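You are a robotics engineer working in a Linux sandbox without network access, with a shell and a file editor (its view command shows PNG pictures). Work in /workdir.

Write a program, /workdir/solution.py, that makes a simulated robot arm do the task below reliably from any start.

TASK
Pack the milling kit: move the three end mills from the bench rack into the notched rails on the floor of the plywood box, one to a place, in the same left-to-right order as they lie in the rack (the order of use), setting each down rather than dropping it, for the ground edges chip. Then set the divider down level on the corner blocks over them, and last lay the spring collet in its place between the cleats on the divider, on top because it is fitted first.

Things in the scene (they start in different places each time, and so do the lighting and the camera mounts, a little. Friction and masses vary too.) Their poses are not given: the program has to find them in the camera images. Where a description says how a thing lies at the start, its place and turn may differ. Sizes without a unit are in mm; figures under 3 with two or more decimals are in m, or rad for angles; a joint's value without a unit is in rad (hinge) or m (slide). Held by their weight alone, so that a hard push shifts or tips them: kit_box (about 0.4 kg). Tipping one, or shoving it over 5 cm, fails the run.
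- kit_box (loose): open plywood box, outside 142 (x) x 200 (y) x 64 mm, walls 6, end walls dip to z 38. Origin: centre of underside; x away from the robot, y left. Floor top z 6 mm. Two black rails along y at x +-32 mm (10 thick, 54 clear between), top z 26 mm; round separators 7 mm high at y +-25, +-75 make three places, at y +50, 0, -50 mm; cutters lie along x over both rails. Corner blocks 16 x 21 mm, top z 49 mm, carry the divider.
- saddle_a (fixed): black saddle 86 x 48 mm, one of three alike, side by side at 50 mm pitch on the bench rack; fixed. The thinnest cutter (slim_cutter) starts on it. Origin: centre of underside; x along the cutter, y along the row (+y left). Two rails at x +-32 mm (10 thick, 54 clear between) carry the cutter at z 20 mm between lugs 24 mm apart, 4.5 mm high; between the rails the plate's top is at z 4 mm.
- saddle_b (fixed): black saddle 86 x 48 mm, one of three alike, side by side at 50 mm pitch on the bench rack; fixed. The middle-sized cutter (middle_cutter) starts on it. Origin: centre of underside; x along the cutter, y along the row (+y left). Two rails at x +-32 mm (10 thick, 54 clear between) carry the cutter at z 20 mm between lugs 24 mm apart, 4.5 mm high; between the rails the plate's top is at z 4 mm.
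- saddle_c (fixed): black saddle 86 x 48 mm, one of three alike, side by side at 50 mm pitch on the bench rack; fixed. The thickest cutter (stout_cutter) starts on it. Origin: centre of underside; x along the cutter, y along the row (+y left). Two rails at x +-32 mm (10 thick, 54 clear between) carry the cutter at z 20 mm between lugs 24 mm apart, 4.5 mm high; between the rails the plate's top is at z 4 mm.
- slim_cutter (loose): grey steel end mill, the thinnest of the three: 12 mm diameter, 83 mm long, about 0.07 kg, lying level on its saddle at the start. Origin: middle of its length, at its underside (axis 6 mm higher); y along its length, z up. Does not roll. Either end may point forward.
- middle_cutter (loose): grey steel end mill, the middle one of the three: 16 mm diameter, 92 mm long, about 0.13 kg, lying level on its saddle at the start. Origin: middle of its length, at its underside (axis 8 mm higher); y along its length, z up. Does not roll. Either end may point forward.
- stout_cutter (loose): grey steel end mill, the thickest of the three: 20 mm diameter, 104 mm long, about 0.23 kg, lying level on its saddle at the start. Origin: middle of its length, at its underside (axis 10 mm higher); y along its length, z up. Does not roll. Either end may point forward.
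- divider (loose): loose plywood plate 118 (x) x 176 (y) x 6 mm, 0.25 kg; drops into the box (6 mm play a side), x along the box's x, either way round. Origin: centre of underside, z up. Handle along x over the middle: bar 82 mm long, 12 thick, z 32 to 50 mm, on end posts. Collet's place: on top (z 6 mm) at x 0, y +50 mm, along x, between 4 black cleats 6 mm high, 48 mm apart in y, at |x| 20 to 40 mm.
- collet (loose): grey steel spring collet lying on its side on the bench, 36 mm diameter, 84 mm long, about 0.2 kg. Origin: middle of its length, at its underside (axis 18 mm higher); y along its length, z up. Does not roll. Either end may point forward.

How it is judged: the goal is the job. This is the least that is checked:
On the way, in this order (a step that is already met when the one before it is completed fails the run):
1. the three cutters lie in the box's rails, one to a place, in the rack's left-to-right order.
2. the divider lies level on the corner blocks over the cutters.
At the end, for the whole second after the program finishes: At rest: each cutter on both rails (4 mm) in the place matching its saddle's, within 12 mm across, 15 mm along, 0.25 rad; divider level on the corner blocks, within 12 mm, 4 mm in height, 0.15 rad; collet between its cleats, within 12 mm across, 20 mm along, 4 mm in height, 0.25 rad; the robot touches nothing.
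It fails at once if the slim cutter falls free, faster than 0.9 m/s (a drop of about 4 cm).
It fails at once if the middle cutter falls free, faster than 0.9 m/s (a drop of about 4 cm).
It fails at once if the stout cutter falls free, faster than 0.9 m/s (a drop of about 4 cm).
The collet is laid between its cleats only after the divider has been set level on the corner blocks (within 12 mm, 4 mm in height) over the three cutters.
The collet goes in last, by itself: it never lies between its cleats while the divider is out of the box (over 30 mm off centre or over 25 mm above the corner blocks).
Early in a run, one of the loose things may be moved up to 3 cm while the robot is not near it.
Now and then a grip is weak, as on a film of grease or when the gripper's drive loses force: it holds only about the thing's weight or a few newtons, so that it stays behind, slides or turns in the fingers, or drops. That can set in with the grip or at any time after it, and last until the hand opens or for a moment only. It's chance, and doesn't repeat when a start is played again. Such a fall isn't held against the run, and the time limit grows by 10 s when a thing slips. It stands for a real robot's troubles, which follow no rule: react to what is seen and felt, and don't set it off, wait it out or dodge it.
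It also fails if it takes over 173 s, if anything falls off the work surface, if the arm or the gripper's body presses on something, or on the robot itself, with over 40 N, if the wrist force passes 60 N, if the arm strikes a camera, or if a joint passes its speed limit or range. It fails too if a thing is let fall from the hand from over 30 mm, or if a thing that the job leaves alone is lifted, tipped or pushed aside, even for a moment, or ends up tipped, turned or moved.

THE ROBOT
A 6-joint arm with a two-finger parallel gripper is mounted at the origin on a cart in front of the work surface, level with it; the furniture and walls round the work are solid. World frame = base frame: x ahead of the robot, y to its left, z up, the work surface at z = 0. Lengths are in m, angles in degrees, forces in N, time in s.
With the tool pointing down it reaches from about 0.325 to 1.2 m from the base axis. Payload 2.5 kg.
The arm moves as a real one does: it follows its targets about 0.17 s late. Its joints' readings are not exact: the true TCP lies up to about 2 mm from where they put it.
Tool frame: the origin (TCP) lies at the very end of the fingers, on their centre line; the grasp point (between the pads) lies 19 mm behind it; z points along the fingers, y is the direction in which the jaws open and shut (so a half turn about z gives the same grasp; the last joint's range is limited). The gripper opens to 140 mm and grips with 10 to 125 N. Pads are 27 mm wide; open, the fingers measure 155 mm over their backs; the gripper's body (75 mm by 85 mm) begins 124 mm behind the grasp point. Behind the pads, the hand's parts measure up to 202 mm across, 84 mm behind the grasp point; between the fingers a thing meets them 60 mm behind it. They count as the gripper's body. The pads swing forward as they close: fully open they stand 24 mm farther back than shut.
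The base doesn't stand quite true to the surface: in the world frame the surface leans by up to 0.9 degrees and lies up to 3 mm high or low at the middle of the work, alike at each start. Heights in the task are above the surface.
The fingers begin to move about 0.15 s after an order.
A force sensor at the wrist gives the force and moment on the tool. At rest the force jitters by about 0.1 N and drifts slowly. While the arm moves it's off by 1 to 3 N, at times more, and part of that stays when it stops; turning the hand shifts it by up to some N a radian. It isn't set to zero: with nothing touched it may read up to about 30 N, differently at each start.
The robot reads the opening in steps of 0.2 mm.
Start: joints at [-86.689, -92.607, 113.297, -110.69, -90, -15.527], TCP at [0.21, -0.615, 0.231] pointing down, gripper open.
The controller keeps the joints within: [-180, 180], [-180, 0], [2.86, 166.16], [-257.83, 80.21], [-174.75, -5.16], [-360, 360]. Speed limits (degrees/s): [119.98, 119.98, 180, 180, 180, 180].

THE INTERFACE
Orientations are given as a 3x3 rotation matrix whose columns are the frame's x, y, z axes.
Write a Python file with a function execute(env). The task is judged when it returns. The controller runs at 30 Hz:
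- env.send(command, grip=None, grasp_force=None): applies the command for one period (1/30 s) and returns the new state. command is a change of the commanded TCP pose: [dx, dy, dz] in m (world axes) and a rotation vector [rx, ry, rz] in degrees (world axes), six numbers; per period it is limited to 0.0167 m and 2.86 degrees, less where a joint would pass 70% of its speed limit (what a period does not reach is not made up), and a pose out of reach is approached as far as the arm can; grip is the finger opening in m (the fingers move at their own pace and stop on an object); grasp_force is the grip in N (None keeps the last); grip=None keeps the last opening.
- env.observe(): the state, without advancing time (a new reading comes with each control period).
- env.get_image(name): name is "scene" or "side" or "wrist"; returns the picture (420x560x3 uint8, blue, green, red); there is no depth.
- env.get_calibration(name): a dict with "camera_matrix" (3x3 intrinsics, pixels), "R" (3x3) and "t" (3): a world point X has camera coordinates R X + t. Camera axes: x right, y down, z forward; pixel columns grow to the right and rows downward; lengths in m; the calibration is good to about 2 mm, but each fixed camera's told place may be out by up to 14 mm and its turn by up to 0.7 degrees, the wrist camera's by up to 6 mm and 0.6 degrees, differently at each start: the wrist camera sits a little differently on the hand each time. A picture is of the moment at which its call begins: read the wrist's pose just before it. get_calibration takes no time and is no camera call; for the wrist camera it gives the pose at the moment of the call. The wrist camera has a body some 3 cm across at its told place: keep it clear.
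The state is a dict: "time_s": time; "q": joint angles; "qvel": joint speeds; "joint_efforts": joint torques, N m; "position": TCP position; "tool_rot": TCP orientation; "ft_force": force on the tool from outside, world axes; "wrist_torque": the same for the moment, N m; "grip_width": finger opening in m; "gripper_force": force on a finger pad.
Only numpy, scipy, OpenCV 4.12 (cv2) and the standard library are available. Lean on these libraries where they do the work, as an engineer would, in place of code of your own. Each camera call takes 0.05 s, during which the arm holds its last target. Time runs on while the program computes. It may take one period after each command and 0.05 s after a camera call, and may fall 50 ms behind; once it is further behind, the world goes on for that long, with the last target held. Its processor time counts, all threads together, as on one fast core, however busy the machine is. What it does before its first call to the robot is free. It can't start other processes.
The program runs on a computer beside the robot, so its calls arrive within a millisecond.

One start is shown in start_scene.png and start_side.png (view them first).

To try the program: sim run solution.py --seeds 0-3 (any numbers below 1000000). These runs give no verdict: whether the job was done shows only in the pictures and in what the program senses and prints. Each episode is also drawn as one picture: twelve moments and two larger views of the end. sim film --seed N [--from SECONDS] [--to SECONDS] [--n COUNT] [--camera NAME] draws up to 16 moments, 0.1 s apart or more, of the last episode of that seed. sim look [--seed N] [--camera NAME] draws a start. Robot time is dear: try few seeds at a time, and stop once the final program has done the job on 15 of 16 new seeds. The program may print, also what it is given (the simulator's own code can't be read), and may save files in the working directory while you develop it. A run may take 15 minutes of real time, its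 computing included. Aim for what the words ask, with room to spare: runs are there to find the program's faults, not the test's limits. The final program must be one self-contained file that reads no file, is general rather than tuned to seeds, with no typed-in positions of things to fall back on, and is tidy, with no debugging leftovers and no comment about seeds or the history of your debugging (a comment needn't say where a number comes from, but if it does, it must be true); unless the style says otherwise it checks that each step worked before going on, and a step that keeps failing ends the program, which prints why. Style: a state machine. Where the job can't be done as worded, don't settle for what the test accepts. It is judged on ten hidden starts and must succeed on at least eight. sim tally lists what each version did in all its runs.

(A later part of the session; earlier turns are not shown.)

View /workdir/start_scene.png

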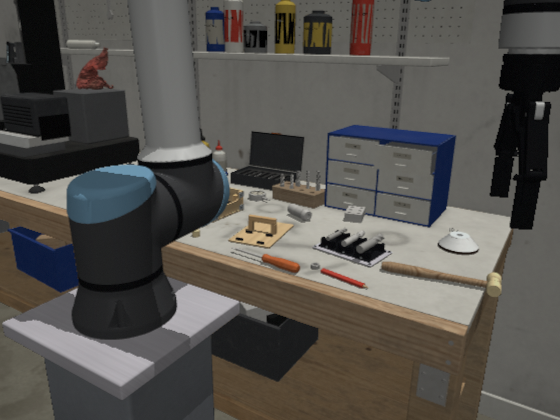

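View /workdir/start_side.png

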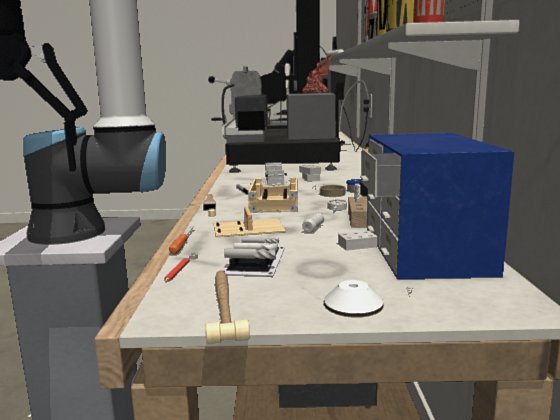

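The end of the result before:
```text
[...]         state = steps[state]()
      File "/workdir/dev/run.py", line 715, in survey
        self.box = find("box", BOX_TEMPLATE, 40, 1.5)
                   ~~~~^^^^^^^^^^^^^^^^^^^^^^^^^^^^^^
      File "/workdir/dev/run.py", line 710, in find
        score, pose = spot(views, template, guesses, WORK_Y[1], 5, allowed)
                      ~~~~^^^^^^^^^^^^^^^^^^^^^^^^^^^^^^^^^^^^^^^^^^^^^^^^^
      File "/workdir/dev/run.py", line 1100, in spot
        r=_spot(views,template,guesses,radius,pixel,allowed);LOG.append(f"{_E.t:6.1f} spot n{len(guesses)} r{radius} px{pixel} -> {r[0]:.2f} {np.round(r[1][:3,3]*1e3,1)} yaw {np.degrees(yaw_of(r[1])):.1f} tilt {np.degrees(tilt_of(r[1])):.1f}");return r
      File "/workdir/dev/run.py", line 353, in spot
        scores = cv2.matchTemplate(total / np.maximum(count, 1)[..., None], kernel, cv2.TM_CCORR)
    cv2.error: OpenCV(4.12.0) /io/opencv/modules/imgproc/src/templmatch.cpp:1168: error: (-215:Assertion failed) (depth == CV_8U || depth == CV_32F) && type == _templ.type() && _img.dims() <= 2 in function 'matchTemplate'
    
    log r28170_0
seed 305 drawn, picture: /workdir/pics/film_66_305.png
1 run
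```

```bash
cd /workdir && cat solution.py
```

```text
"""Pack the milling kit: three cutters, the divider over them, the collet on top.

Everything is measured with the wrist camera, whose mount is first corrected against the
fingertips. A thing is spotted by template matching in rectified pictures; the box, rack and
divider are then refined by fitting their outlines. Things are set down by touch.

The state machine (class Packer):

    SURVEY -> CHOOSE -> LOCATE -> PICK -> CARRY -> PLACE -> CHECK -> CHOOSE ... -> DONE

A step that goes wrong raises Setback and leads to RECOVER: a thing that is still held is
carried again, one that is lost is searched for. Too many setbacks with one thing end the
program in FAILED, with the reason printed.

Poses are 4x4 matrices in metres; shapes and templates are written in millimetres. A "rod" is
a cutter or the collet.
"""
import itertools
from dataclasses import dataclass
from enum import Enum, auto

import cv2
import numpy as np
from scipy.ndimage import map_coordinates
from scipy.optimize import least_squares
from scipy.spatial.transform import Rotation

MM = 1e-3
SIDES = (-1, 1)
RATE = 30

FULL_OPEN = 0.140
GRIP_FORCE = 25.0
SPEED = 0.36                # peak, m/s
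TURN_SPEED = 80.0           # peak, degrees/s
REACH_SPEED = 0.022         # feeling the way with open fingers, which are springy
CREEP_SPEED = 0.015         # with a thing in them, where contact is unlikely
TOUCH_SPEED = 0.007         # where contact is expected
CLOSING_SPEED = 0.014
EASE_SPEED = 0.009          # shifting a thing that may be caught
COMPLIANCE = 1e-5           # m per N and period
TOUCH_FORCE = 3.5
SEAT_FORCE = 14.0
BUMP_FORCE = 15.0
PULL_FORCE = 40.0

WORK_X = (0.36, 0.74)       # the part of the bench that is searched
WORK_Y = (-0.48, 0.48)
CAMERA_MAX_X = 0.74         # keeps a low camera clear of the furniture at the back
WRIST_X = (0.37, 0.69)      # keeps a leaning arm clear of itself and of the wall shelf
WRIST_ABOVE = 0.45
SURVEY_Z = 0.28
SEARCH_Z = 0.22
LOOK_Z = 0.13
HEIGHT_TRIM = 0.004         # touch finds surfaces this much higher than the camera puts them
ROD_DEPTH = 0.015           # how far the fingertips reach past the middle of what they grip
HANDLE_DEPTH = 0.022
PAD_GIVE = 0.0009           # a gripped thing reads this much thinner than it is
# A finger's thickness by height over a gripped rod's axis: (from, to, thickness) in mm.
FINGER_PROFILE = ((-3, 33, 7.5), (33, 60, 17), (60, 90, 32))
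MAX_LEAN = np.radians(30)
MAX_SETBACKS = 5


# ---------------------------------------------------------------- geometry

def frame(position=(0, 0, 0), yaw=0.0, rot=None):
    pose = np.eye(4)
    pose[:3, :3] = cv2.Rodrigues(np.array([0.0, 0.0, yaw]))[0] if rot is None else rot
    pose[:3, 3] = position
    return pose


def nudged(pose, step):
    """The pose shifted by step[:3] and turned in place by the rotation vector step[3:]."""
    turn = cv2.Rodrigues(np.array(step[3:], float))[0]
    return frame(pose[:3, 3] + step[:3], rot=turn @ pose[:3, :3])


def raised(pose, height):
    return frame((0, 0, height)) @ pose


def at_height(pose, z):
    return raised(pose, z - pose[2, 3])


def pitched(pose, angle):
    return pose @ frame(rot=cv2.Rodrigues(np.array([0.0, angle, 0.0]))[0])


def apply(pose, points):
    return np.asarray(points) @ pose[:3, :3].T + pose[:3, 3]


def yaw_of(pose):
    return np.arctan2(pose[1, 0], pose[0, 0])


def tilt_of(pose):
    return np.arccos(min(1.0, abs(pose[2, 2])))


def misfit(pose, goal):
    """Distances along, across and above the goal, and the turn from it, either way round."""
    relative = np.linalg.inv(goal) @ pose
    return np.abs([*relative[:3, 3], (yaw_of(relative) + np.pi / 2) % np.pi - np.pi / 2])


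HALF_TURN = frame(yaw=np.pi)
POINT_DOWN = frame(rot=np.diag([1.0, -1.0, -1.0]))
WORK_MIDDLE = frame((np.mean(WORK_X), np.mean(WORK_Y), 0))


def in_work_area(points, margin=0.0):
    low, high = np.array([WORK_X, WORK_Y]).T
    return ((points[..., :2] > low - margin) & (points[..., :2] < high + margin)).all(-1)


def within_lean(pose):
    """The pose, turned towards upright as far as it takes for the hand to stand along its z."""
    axis = np.cross(pose[:3, 2], (0, 0, 1))
    axis /= max(np.linalg.norm(axis), 1e-9)
    for turn in np.linspace(0, tilt_of(pose), 15):
        easier = nudged(pose, (0, 0, 0, *(axis * turn)))
        wrist_x = apply(easier, (0, 0, WRIST_ABOVE))[0]
        lean = tilt_of(easier)
        if lean < 0.03 or (lean < MAX_LEAN and WRIST_X[0] < wrist_x < WRIST_X[1]):
            break
    return easier


def distance_to(points, pose, corners):
    """Signed distance from each point to a block given by its corners in the pose's frame."""
    local = apply(np.linalg.inv(pose), points)
    beyond = np.maximum(corners.min(0) - local, local - corners.max(0))
    return np.linalg.norm(beyond.clip(0), axis=-1) + beyond.max(-1).clip(None, 0)


def pad_setback(opening):
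    """How far behind the TCP the fingertips stand: they swing on 100 mm links."""
    return 0.1 - np.sqrt(0.1 ** 2 - (opening / 2 - 5 * MM) ** 2)


# ---------------------------------------------------------------- what things look like

def block(xs, ys, zs):
    return np.array(list(itertools.product(xs, ys, zs))) * MM


# Shapes: convex parts, grouped by the material whose outline shows in a picture.
BOX_WALLS = {"wood": [block((-71, 71), (-100, 100), (0, 38))]
             + [block((65 * s, 71 * s), (-100, 100), (0, 64)) for s in SIDES]
             + [block((49 * s, 71 * s), (94 * t, 100 * t), (0, 64)) for s in SIDES for t in SIDES]}
BOX_SHAPE = {**BOX_WALLS,
             "black": [block((27 * s, 37 * s), (-80, 80), (6, 26)) for s in SIDES]
             + [block((27 * s, 37 * s), (y - 5, y + 5), (26, 31))
                for s in SIDES for y in (-75, -25, 25, 75)]}
CLEATS = {"black": [block((20.3 * s, 39.7 * s), (50 + 24.3 * t, 50 + 31.7 * t), (6, 11.5))
                    for s in SIDES for t in SIDES]}
DIVIDER_SHAPE = {**CLEATS, "wood": [block((-59, 59), (-88, 88), (0, 6)),
                                    block((-41, 41), (-6, 6), (6, 50))]}
RACK_SHAPE = {"black": [block((-43, 43), (-74, 74), (0, 4))]
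              + [block((27 * s, 37 * s), (y - 20, y + 20), (4, 22))
                 for s in SIDES for y in (-50, 0, 50)]}

# Solids that the fingers must miss.
BOX_SOLIDS = (BOX_WALLS["wood"][1:] + BOX_SHAPE["black"] + [block((-71, 71), (-100, 100), (0, 6))]
              + [block((-71, 71), (94 * s, 100 * s), (0, 38)) for s in SIDES]
              + [block((49 * s, 65 * s), (73 * t, 94 * t), (0, 49)) for s in SIDES for t in SIDES])
DIVIDER_SOLIDS = DIVIDER_SHAPE["wood"] + CLEATS["black"]
RACK_SOLIDS = RACK_SHAPE["black"]
# The bright strips round and between the saddles, which could pass for cutters.
RACK_STRIPS = ([block((43 * s, 54 * s), (-86, 86), (-4, 1)) for s in SIDES]
               + [block((-54, 54), (a * s, b * s), (-4, 1))
                  for s in SIDES for a, b in ((74, 86), (24, 26))])

PLACES_Y = (0.050, 0.0, -0.050)     # left to right, in the rack and in the box alike
SADDLE_TOP, RAIL_TOP, BLOCK_TOP, BOX_TOP = 0.020, 0.026, 0.049, 0.064
PLATE, HANDLE_MIDDLE, HANDLE_TOP, CLEATS_Y = 0.006, 0.041, 0.050, 0.050
TO_CLEATS = frame((0, CLEATS_Y, PLATE))     # from the divider's origin to the collet's place


class Template:
    """Weighted rectangles (map, x, y, size in x, size in y, weight) on a plane of a thing."""

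    def __init__(self, maps, height, patches):
        self.maps, self.plane, self.patches = maps, frame((0, 0, height)), patches

    def kernel(self, pixel):
        reach = np.max([(abs(x) + a / 2, abs(y) + b / 2) for _, x, y, a, b, _ in self.patches], 0)
        nx, ny = (reach / pixel).astype(int) + 1
        xs, ys = np.arange(-nx, nx + 1) * pixel, np.arange(-ny, ny + 1) * pixel
        kernel = np.zeros((len(ys), len(xs), 1 + max(p[0] for p in self.patches)), np.float32)
        for index, x, y, a, b, weight in self.patches:
            cover = np.outer(np.clip((b / 2 - abs(ys - y)) / pixel + 0.5, 0, 1),
                             np.clip((a / 2 - abs(xs - x)) / pixel + 0.5, 0, 1))
            kernel[..., index] += cover * weight / cover.sum()
        return kernel


WOOD, BLACK, MARK = range(3)
EDGE, GRAIN, SHADING, NOT_STEEL = range(4)


def colour_maps(view, warp, _pixel):
    """Where a rectified picture shows wood, black and small dark marks; and anything at all."""
    colours = warp(view.colours)
    return colours[..., :3] * colours[..., 3:], colours[..., 3]


def rod_maps(view, warp, pixel):
    """How much a rectified picture looks like a steel cylinder lying along its x axis."""
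    dark, hue, not_steel, seen = cv2.split(warp(view.tones))
    seen = cv2.erode(seen, None)
    dark_x, dark_y, hue_x, hue_y = [cv2.Sobel(image, -1, dx, 1 - dx, scale=gain / 8 / pixel)
                                    for image, gain in ((dark, 1), (hue, 2)) for dx in (1, 0)]
    along, across = dark_x ** 2 + hue_x ** 2, dark_y ** 2 + hue_y ** 2
    total, parallel = along + across, (across - along) * seen
    return cv2.merge([parallel / (total + 0.02 ** 2), parallel / (total + 0.005 ** 2),
                      seen * dark_y / np.sqrt(total + 0.005 ** 2), seen * not_steel]), seen


def smooth_rod_maps(view, warp, pixel):
    """The same for a rod without flutes: sharp lines along it are no part of it."""
    maps, seen = rod_maps(view, warp, pixel)
    dark = cv2.GaussianBlur(warp(view.tones)[..., 0], (0, 0), 1 / pixel)
    bend = np.abs(cv2.Sobel(dark, -1, 0, 2, scale=0.25 / pixel ** 2))
    maps[..., NOT_STEEL] = np.maximum(maps[..., NOT_STEEL], seen * np.clip(bend / 0.012 - 1, 0, 1))
    return maps, seen


def rod_template(width, length, maps=rod_maps):
    """Two straight edges that stop at two ends, with grey darkening towards them."""
    patches = [(GRAIN, 0, 0, length - 4, width - 4, 0.3),
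               (NOT_STEEL, 0, 0, length - 4, width - 4, -1.5)]
    for s in SIDES:
        patches += [(EDGE, 0, s * width / 2, length - 4, 2.5, 0.45),
                    (EDGE, s * length / 2, 0, 3, width - 4, -0.2),
                    (GRAIN, s * (length / 2 - 5), 0, 6, width * 0.9, 0.1),
                    (GRAIN, s * (length / 2 + 5), 0, 6, width * 0.9, -0.1),
                    (SHADING, 0, s * width * 0.27, length - 6, width * 0.22, 0.35 * s)]
        patches += [(EDGE, s * (length / 2 + 10), t * width / 2, 14, 3, -0.08) for t in SIDES]
    return Template(maps, 0.0, patches)


def darkness_map(view, warp, _pixel):
    dark, _, _, seen = cv2.split(warp(view.tones))
    return (dark * seen)[..., None], seen


def girth_template(width):
    """A bright band of just this width on black."""
    return Template(darkness_map, 0.0, [(0, 0, s * (width / 2 + 1.2 * t), 60, 2, t)
                                        for s in SIDES for t in SIDES])


def cleat_patches(y):
    """Four dark marks about (0, y), each with a plain surround."""
    return [(MARK, 30 * s, y + 28 * t, *size) for s in SIDES for t in SIDES
            for size in ((20, 8, 0.7), (32, 18, -0.7))]


COLLET_TEMPLATE = rod_template(31, 84, smooth_rod_maps)     # its body is thinner than its head
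BOX_TEMPLATE = Template(colour_maps, RAIL_TOP, [(WOOD, 0, 0, 50, 170, 1)] + [
    patch for s in SIDES for patch in ((WOOD, 53 * s, 0, 20, 140, 0.5),
                                       (BLACK, 32 * s, 0, 10, 156, 1),
                                       (WOOD, 0, 115 * s, 120, 16, -0.3))])
DIVIDER_TEMPLATE = Template(colour_maps, PLATE + 0.004, cleat_patches(50) + [
    (WOOD, 0, 0, 116, 174, 2), (MARK, 0, -50, 100, 60, -1)] + [
    patch for s in SIDES for patch in ((WOOD, 66 * s, 0, 10, 174, -0.2),
                                       (WOOD, 0, 95 * s, 116, 10, -0.2))])
CLEATS_TEMPLATE = Template(colour_maps, 0.004, cleat_patches(0) + [(WOOD, 0, 0, 100, 72, 0.5)])
RACK_TEMPLATE = Template(colour_maps, 0.015, [(WOOD, 0, 0, 86, 148, -1)] + [
    (BLACK, 0, y, 70, 10, -0.3) for y in (-50, 0, 50)] + [
    patch for s in SIDES for patch in ((BLACK, 0, 25 * s, 76, 22, 0.6),
                                       (BLACK, 0, 68 * s, 76, 10, 0.4),
                                       (BLACK, 0, 84 * s, 80, 8, -0.3),
                                       (BLACK, 52 * s, 0, 8, 150, -0.4))])


# ---------------------------------------------------------------- vision

ABOVE_FINGERS = np.s_[:230:4, ::4]


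class View:
    """One wrist picture with the hand's pose. Call develop() before searching it."""

    def __init__(self, image, matrix, tool, opening):
        self.matrix, self.tool, self.opening = matrix, tool, opening
        blue, green, red = cv2.split(cv2.GaussianBlur(image.astype(np.float32), (0, 0), 0.8))
        grey = (blue + green + red) / 3
        level = float(np.percentile(grey[ABOVE_FINGERS], 70))
        self.grey = grey / level
        self.warm, self.blue = ((green + red) / 2 + 8) / level, (blue + 8) / level

    def bench_tint(self):
        """Warm over blue of the bare bench; glare makes it read low."""
        tints = (self.warm / self.blue)[ABOVE_FINGERS][self.grey[ABOVE_FINGERS] > 0.55]
        return float(np.percentile(tints[tints < 1.16 * np.percentile(tints, 15)], 75))

    def develop(self, mount, tint):
        """Work out the channels, given the camera's place on the hand and the bench's tint."""
        self.projection = self.matrix @ np.linalg.inv(self.tool @ mount)[:3]
        self.seen = self.clear_of_hand()
        hue, dark = np.log(self.warm / self.blue / tint), -np.log(self.grey + 0.05)
        black = np.clip((dark - 0.6) / 0.4, 0, 1) * np.clip((0.26 - hue) / 0.12, 0, 1)
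        wood = np.clip((hue - 0.06) / 0.08, 0, 1) * (1 - black)
        not_steel = np.maximum(wood, np.clip((dark - 1.1) / 0.4, 0, 1))
        mark = cv2.morphologyEx(dark - hue, cv2.MORPH_TOPHAT, np.ones((25, 25), np.uint8))
        mark = np.clip((mark - 0.15) / 0.5, 0, 1)
        self.colours = cv2.merge([cv2.blur(m, (3, 3)) for m in (wood, black, mark)] + [self.seen])
        self.tones = cv2.merge([dark, hue, not_steel, self.seen])
        # For each material's outline, a channel to search in and one that puts edges true.
        warmth = 4 * (self.warm - tint * self.blue)
        self.channels = {"wood": (warmth, warmth), "black": (dark, -2 * self.grey)}

    def project(self, points):
        rays = points @ self.projection[:, :3].T + self.projection[:, 3]
        return rays[:, :2] / rays[:, 2:]

    def hide(self, pose, corners):
        """Leave a convex solid out of any later search for a rod."""
        hull = cv2.convexHull(self.project(apply(pose, corners)).round().astype(np.int32))
        cv2.fillConvexPoly(self.tones, hull, (0, 0, 0, 0))

    def clear_of_hand(self):
        tips = [(15 * MM, s * self.opening / 2, -pad_setback(self.opening)) for s in SIDES]
        (left, top), (right, _) = self.project(apply(self.tool, tips)).astype(int)
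        seen = np.zeros(self.grey.shape, np.float32)
        seen[2:top - 2, 2:-2] = 1
        seen[2:top + 110, left + 5:right - 5] = 1
        return seen


def spot(views, template, guesses, radius, pixel, allowed=None):
< truncated lines 338-810 >
...    thing = self.thing
        views = self.look_at(self.box)
        self.find_box(views)
        beside = [c for c in self.cutters if c.packed] if thing in self.cutters else []
        for other in beside:
            if not self.confirm(other, views):
                self.report(f"{other.name} has been knocked out of its place")
                other.packed, other.strayed = False, True
        if not self.confirm(thing, views):
            raise Setback("it is not in its place")
        thing.packed = True
        self.report(f"{thing.name} is packed")
        return State.CHOOSE

    def recover(self):
        """Back away. Keep hold of what is still held; look afresh for what is not."""
        arm, thing = self.arm, self.thing
        if self.in_hand is not None:
            thing.pose = arm.pose @ self.in_hand
        arm.halt()
        if arm.held_width is not None:
            return State.CARRY
        self.in_hand, thing.strayed, thing.packed = None, True, False
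        arm.set_fingers(min(arm.width + 0.012, FULL_OPEN) if arm.opening == 0 else arm.opening)
        arm.move(at_height(arm.target, max(arm.target[2, 3], LOOK_Z)), 0.2)
        return State.CHOOSE

    # ------------------------------------------------------------ where things go

    def bench_z(self, pose):
        """The bench's height under a pose, from a plane through the heights measured so far."""
        x, y, z = np.array(list(self.bench_points.values()) or [(0.0, 0.0, 0.0)]).T
        rows = np.c_[np.ones(len(z)), x - pose[0, 3], y - pose[1, 3]]
        return np.linalg.solve(rows.T @ rows + np.diag([0, 0.02, 0.02]), rows.T @ z)[0]

    def kit_top(self):
        handle_in_box = self.thing is self.collet or self.divider.strayed
        return self.box[2, 3] + (BLOCK_TOP + HANDLE_TOP if handle_in_box else BOX_TOP)

    def place_of(self, thing):
        if thing is self.divider:
            return raised(self.box, BLOCK_TOP)
        if thing is self.collet:
            return self.divider.pose @ TO_CLEATS @ frame((0, 0, thing.width / 2))
        return self.box @ frame((0, thing.place_y, RAIL_TOP + thing.width / 2))

    def hand_at_place(self):
        """The hand's pose with the held thing in its place and the camera facing forward."""
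        place = self.place_of(self.thing)
        ways = [place @ turn @ np.linalg.inv(self.in_hand) for turn in (np.eye(4), HALF_TURN)]
        return within_lean(max(ways, key=lambda way: way[0, 0]) @ POINT_DOWN) @ POINT_DOWN

    def lies_in_place(self, thing):
        place = self.place_of(thing)
        along, across, height, turn = misfit(thing.pose, place)
        if thing is self.divider:
            # Near a wall it might rest on the rim: only a measured lean can rule that out.
            play = 7.5 * MM if thing.strayed else 5 * MM
            fits = max(along, across) < play and turn < 0.09 and tilt_of(thing.pose) < 0.05
        else:
            fits = along < 9 * MM and across < 8 * MM and turn < 0.17 and tilt_of(thing.pose) < 0.11
        if not fits or height > 4 * MM:
            return False
        thing.pose = frame((*thing.pose[:2, 3], place[2, 3]), yaw_of(thing.pose))
        return True

    def plan_grip(self, thing):
        """The frame of the spot to grip, and the opening with which to come down on it."""
        if thing is self.divider:
            grip = within_lean(thing.pose @ frame((0, 0, HANDLE_MIDDLE)))
            opening = thing.width + 0.024
        else:
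            # Prefer the middle and a wide opening, unless the fingers lack room there.
            options = [(within_lean(thing.pose @ frame((x * MM, 0, 0))), thing.width + gap * MM,
                        0.1 * (abs(x) - gap)) for x in around(24, 6) for gap in (22, 15, 9)]
            grip, opening, _ = min(options, key=lambda o: o[2] - self.finger_room(*o[:2]) / MM)
        ways = sorted((grip, grip @ HALF_TURN), key=lambda way: -way[0, 0])
        camera_x = apply(ways[0] @ POINT_DOWN, self.arm.mount[:3, 3])[0]
        return ways[int(camera_x > CAMERA_MAX_X)], opening

    def finger_room(self, grip, opening):
        """How clear of everything else the open fingers stand at a grip, up to 4 mm."""
        points = apply(grip, [(x * MM, s * (opening / 2 + share * thickness * MM), z * MM)
                              for low, high, thickness in FINGER_PROFILE for z in range(low, high, 6)
                              for x in around(13.5, 4.5) for s in SIDES for share in (0, 0.5, 1)])
        obstacles = [(self.box, BOX_SOLIDS), (self.rack, RACK_SOLIDS)]
        obstacles += [(t.pose, t.solids) for t in self.things if t is not self.thing]
        return min(4 * MM, *(distance_to(points, pose, solid).min()
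                             for pose, solids in obstacles for solid in solids))

    # ------------------------------------------------------------ looking

    @staticmethod
    def view_pose(pose, height, back=0.03):
        """A hand pose from which the camera sees the given spot beyond the fingers."""
        x = np.clip(pose[0, 3] - back, WORK_X[0], WORK_X[1] - 0.06)
        return frame((x, pose[1, 3], height)) @ POINT_DOWN

    def look_from(self, hands):
        self.arm.opening = FULL_OPEN
        views = []
        for hand in hands:
            self.arm.travel(hand, LOOK_Z - 0.02)
            views.append(self.arm.look())
        return views

    def look_over_bench(self):
        ys = sorted((-0.29, 0.0, 0.29), key=lambda y: y * np.sign(-self.arm.pose[1, 3]))
        return self.look_from([WORK_MIDDLE @ frame((0, y, SURVEY_Z)) @ POINT_DOWN for y in ys])

    def look_at(self, pose, height=LOOK_Z):
        return self.look_from([self.view_pose(pose, height)])

    def look_from_both_sides(self, pose, height):
        middle = self.view_pose(pose, height)
        middle[0, 3] = np.clip(middle[0, 3], WORK_X[0] + 0.04, WORK_X[1] - 0.10)
        aside = frame(yaw=yaw_of(pose))[:3, 1] * 0.045
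        return self.look_from([frame(aside * s) @ middle for s in SIDES])

    def find_box(self, views):
        if self.thing in self.cutters:
            _, pose = spot(views, BOX_TEMPLATE, variants([self.box], around(20, 4)), 0.05, 3)
            share, pose = fit_outline(views, BOX_SHAPE, frame(pose[:3, 3], yaw_of(pose)))
        else:       # the divider may hide the rails
            share, pose = fit_outline(views, BOX_WALLS, self.box, 1e-4, reaches=(14, 8, 4, 2.5))
        if share < 0.3:
            raise Setback("cannot make out the box")
        for thing in self.things:
            if thing.packed:
                thing.pose = pose @ np.linalg.inv(self.box) @ thing.pose
        self.box, self.bench_points["box"] = pose, pose[:3, 3]

    def read_rack(self):
        """Tell which cutter lies on which saddle, and so which place it goes to."""
        views = self.look_at(self.rack)
        self.rack_views = self.first_views + views
        _, rack = spot(views, RACK_TEMPLATE, variants([self.rack], around(9, 3)), 0.02, 2)
        share, self.rack = fit_outline(views, RACK_SHAPE, rack)
        if share < 0.3:
            raise Setback("cannot make out the rack")
        seen = {}
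        for cutter, y in itertools.product(self.cutters, PLACES_Y):
            saddle = self.rack @ frame((0, y, SADDLE_TOP + cutter.width / 2))
            seen[cutter, y] = spot(views, girth_template(cutter.width / MM),
                                   variants([saddle], around(4, 2)), 0.006, 1)
        order = max(itertools.permutations(PLACES_Y),
                    key=lambda ys: sum(seen[pair][0] for pair in zip(self.cutters, ys)))
        for cutter, y in zip(self.cutters, order):
            cutter.place_y, cutter.pose = y, seen[cutter, y][1]
        # Nearest the box first, so that none is carried over another in the rack.
        self.cutters.sort(key=lambda c: np.linalg.norm(c.pose[:2, 3] - self.box[:2, 3]))

    def locate_divider(self):
        divider = self.divider
        views = self.look_at(divider.pose, LOOK_Z + 0.04)
        _, pose = spot(views, divider.template, variants([divider.pose], around(24, 4)), 0.05, 3)
        share, pose = fit_outline(views, DIVIDER_SHAPE, pose)
        if share < 0.4:
            raise Setback("cannot make it out")
        divider.pose, self.bench_points["divider"] = pose, pose[:3, 3]

    def search_divider(self):
        """Find the divider at any height and lean, by its cleats seen from two sides."""
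        divider = self.divider
        near = frame((*divider.pose[:2, 3], self.bench_z(divider.pose)))
        views = self.look_at(near, SURVEY_Z)
        guesses = variants([near], around(180, 6), (0, 30, 60))
        _, pose = spot(views, divider.template, guesses, 0.13, 3)
        views = self.look_from_both_sides(pose @ frame((0, CLEATS_Y / 2, 0), np.pi / 2), 0.2)
        cleats = at_height(pose @ TO_CLEATS, near[2, 3] + PLATE)
        guesses = variants([cleats], around(12, 6), range(0, 90, 8))
        _, cleats = spot(views, CLEATS_TEMPLATE, guesses, 0.03, 2)
        rolls = [cleats @ frame(rot=Rotation.from_euler("x", roll, degrees=True).as_matrix())
                 for roll in around(30, 10)]
        guesses = variants(rolls, around(4, 4), around(4, 4), around(30, 10))
        _, cleats = spot(views, CLEATS_TEMPLATE, guesses, 0.008, 2)
        pose = cleats @ np.linalg.inv(TO_CLEATS)
        clear_of_box = np.linalg.norm(pose[:2, 3] - self.box[:2, 3]) > 0.2
        share, pose = fit_outline(views, DIVIDER_SHAPE if clear_of_box else CLEATS, pose,
                                  0.02, 0.2, reaches=(10 if clear_of_box else 4, 4, 2.5))
        if share < 0.3:
            raise Setback("cannot find it")
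        divider.pose = pose
        self.find_box(self.look_at(self.box, LOOK_Z + 0.03))

    def locate_rod(self, thing):
        pose = thing.pose
        if thing is self.collet:
            pose = at_height(pose, self.bench_z(pose) + thing.width / 2)
        views = self.look_at(pose)
        radius = 0.045 if thing is self.collet else 0.025
        _, pose = spot(views, thing.template, variants([pose], around(30, 6)), radius, 1.5)
        score, pose = spot(views, thing.template, variants([pose], around(4.5, 1.5)), 0.006, 1)
        if score < thing.least_score:
            raise Setback("it is not where it was")
        if thing is not self.collet:
            # A shadow can pass for a cutter's end in one picture, but not in all of them.
            to_rod = np.linalg.inv(pose)
            _, pose = spot(2 * views + self.rack_views, thing.template, [pose], 0.014, 1,
                           lambda points: np.abs(apply(to_rod, points)[..., 1]) < MM / 2)
        thing.pose = pose

    def search_rod(self, thing):
        """Find a rod near where it was lost, or else anywhere on the bench."""
        near = frame((*thing.pose[:2, 3], self.bench_z(thing.pose) + thing.width / 2))
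        for look, middle, radius, heights in (
                (lambda: self.look_at(near, SEARCH_Z), near, 0.14, (5, 40)),
                (self.look_over_bench, at_height(WORK_MIDDLE, near[2, 3]), WORK_Y[1], (10,))):
            views = self.without_lookalikes(thing, look())
            guesses = variants([middle], around(90, 6), heights)
            for _ in range(3):
                score, pose = spot(views, thing.template, guesses, radius, 2,
                                   lambda points: in_work_area(points, 0.02))
                if score < 0.75 * thing.least_score:
                    break
                if not self.is_clutter(thing, pose) and self.measure_rod(thing, pose):
                    return
                for view in views:
                    view.hide(pose, thing.solids[0])
        raise Setback("cannot find it")

    def measure_rod(self, thing, pose):
        """Get a rod's height and slope from two sides. Returns whether it is there at all."""
        views = self.without_lookalikes(thing, self.look_from_both_sides(pose, LOOK_Z + 0.02),
                                        strips=not self.on_saddles(pose))
        pose = at_height(pose, self.bench_z(pose) + thing.width / 2)
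        for yaws, heights, pitches, radius, pixel in (
                (around(6, 6), range(0, 76, 5), around(45, 15), 0.022, 1.5),
                (around(4, 2), around(4, 2), around(10, 5), 0.006, 1),
                (around(1, 1), around(1, 1), around(4, 2), 0.004, 1)):
            guesses = variants([pose], yaws, heights, pitches)
            score, pose = spot(views, thing.template, guesses, radius, pixel)
        if score > thing.least_score:
            # The shading that is matched lies on the rod's upper side, so it reads high.
            thing.pose = raised(pose, -thing.width / 6)
        return score > thing.least_score

    def is_clutter(self, thing, pose):
        """Whether a match for a lost cutter already showed in the first pictures."""
        if thing is self.collet or self.on_saddles(pose):
            return False
        guesses = variants([at_height(pose, self.bench_z(pose))], around(4, 4), (5, 15, 25))
        return any(spot([view], thing.template, guesses, 0.012, 2)[0] > 0.65 * thing.least_score
                   for view in self.first_views)

    def without_lookalikes(self, thing, views, strips=True):
        solids = [(self.rack, strip) for strip in RACK_STRIPS if strips]
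        if thing is not self.collet:        # by its turn the divider hides the cutters
            rods = (*self.cutters, self.collet)
            solids += [(other.pose, other.solids[0]) for other in rods if other is not thing]
        for view, (pose, solid) in itertools.product(views, solids):
            view.hide(pose, solid)
        return views

    def on_saddles(self, pose):
        x, y, _ = apply(np.linalg.inv(self.rack), pose[:3, 3])
        return abs(x) < 0.036 and abs(y) < 0.066

    def outside_box(self, points):
        return distance_to(points, self.box, BOX_WALLS["wood"][0]) > 0.01

    def between_box_and_rack(self, points):
        right, left = sorted((self.box[1, 3], self.rack[1, 3]))
        return (in_work_area(points) & (points[..., 1] > right) & (points[..., 1] < left)
                & self.outside_box(points)
                & (distance_to(points, self.rack, RACK_SOLIDS[0]) > 0.028))

    def confirm(self, thing, views):
        """Whether the thing shows in its place."""
        place = self.place_of(thing)
        if thing is self.divider:
            guesses = variants([way @ TO_CLEATS for way in (place, place @ HALF_TURN)], around(6, 3))
            score, cleats = spot(views, CLEATS_TEMPLATE, guesses, 0.015, 1.5)
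            pose = cleats @ np.linalg.inv(TO_CLEATS)
            _, pose = fit_outline(views, CLEATS, pose, reaches=(4, 3, 2.5))
        else:
            score, pose = spot(views, thing.template, variants([place], around(15, 3)), 0.018, 1)
        thing.pose = pose
        return score > thing.least_score and self.lies_in_place(thing)


def execute(env):
    Packer(env).run()
```

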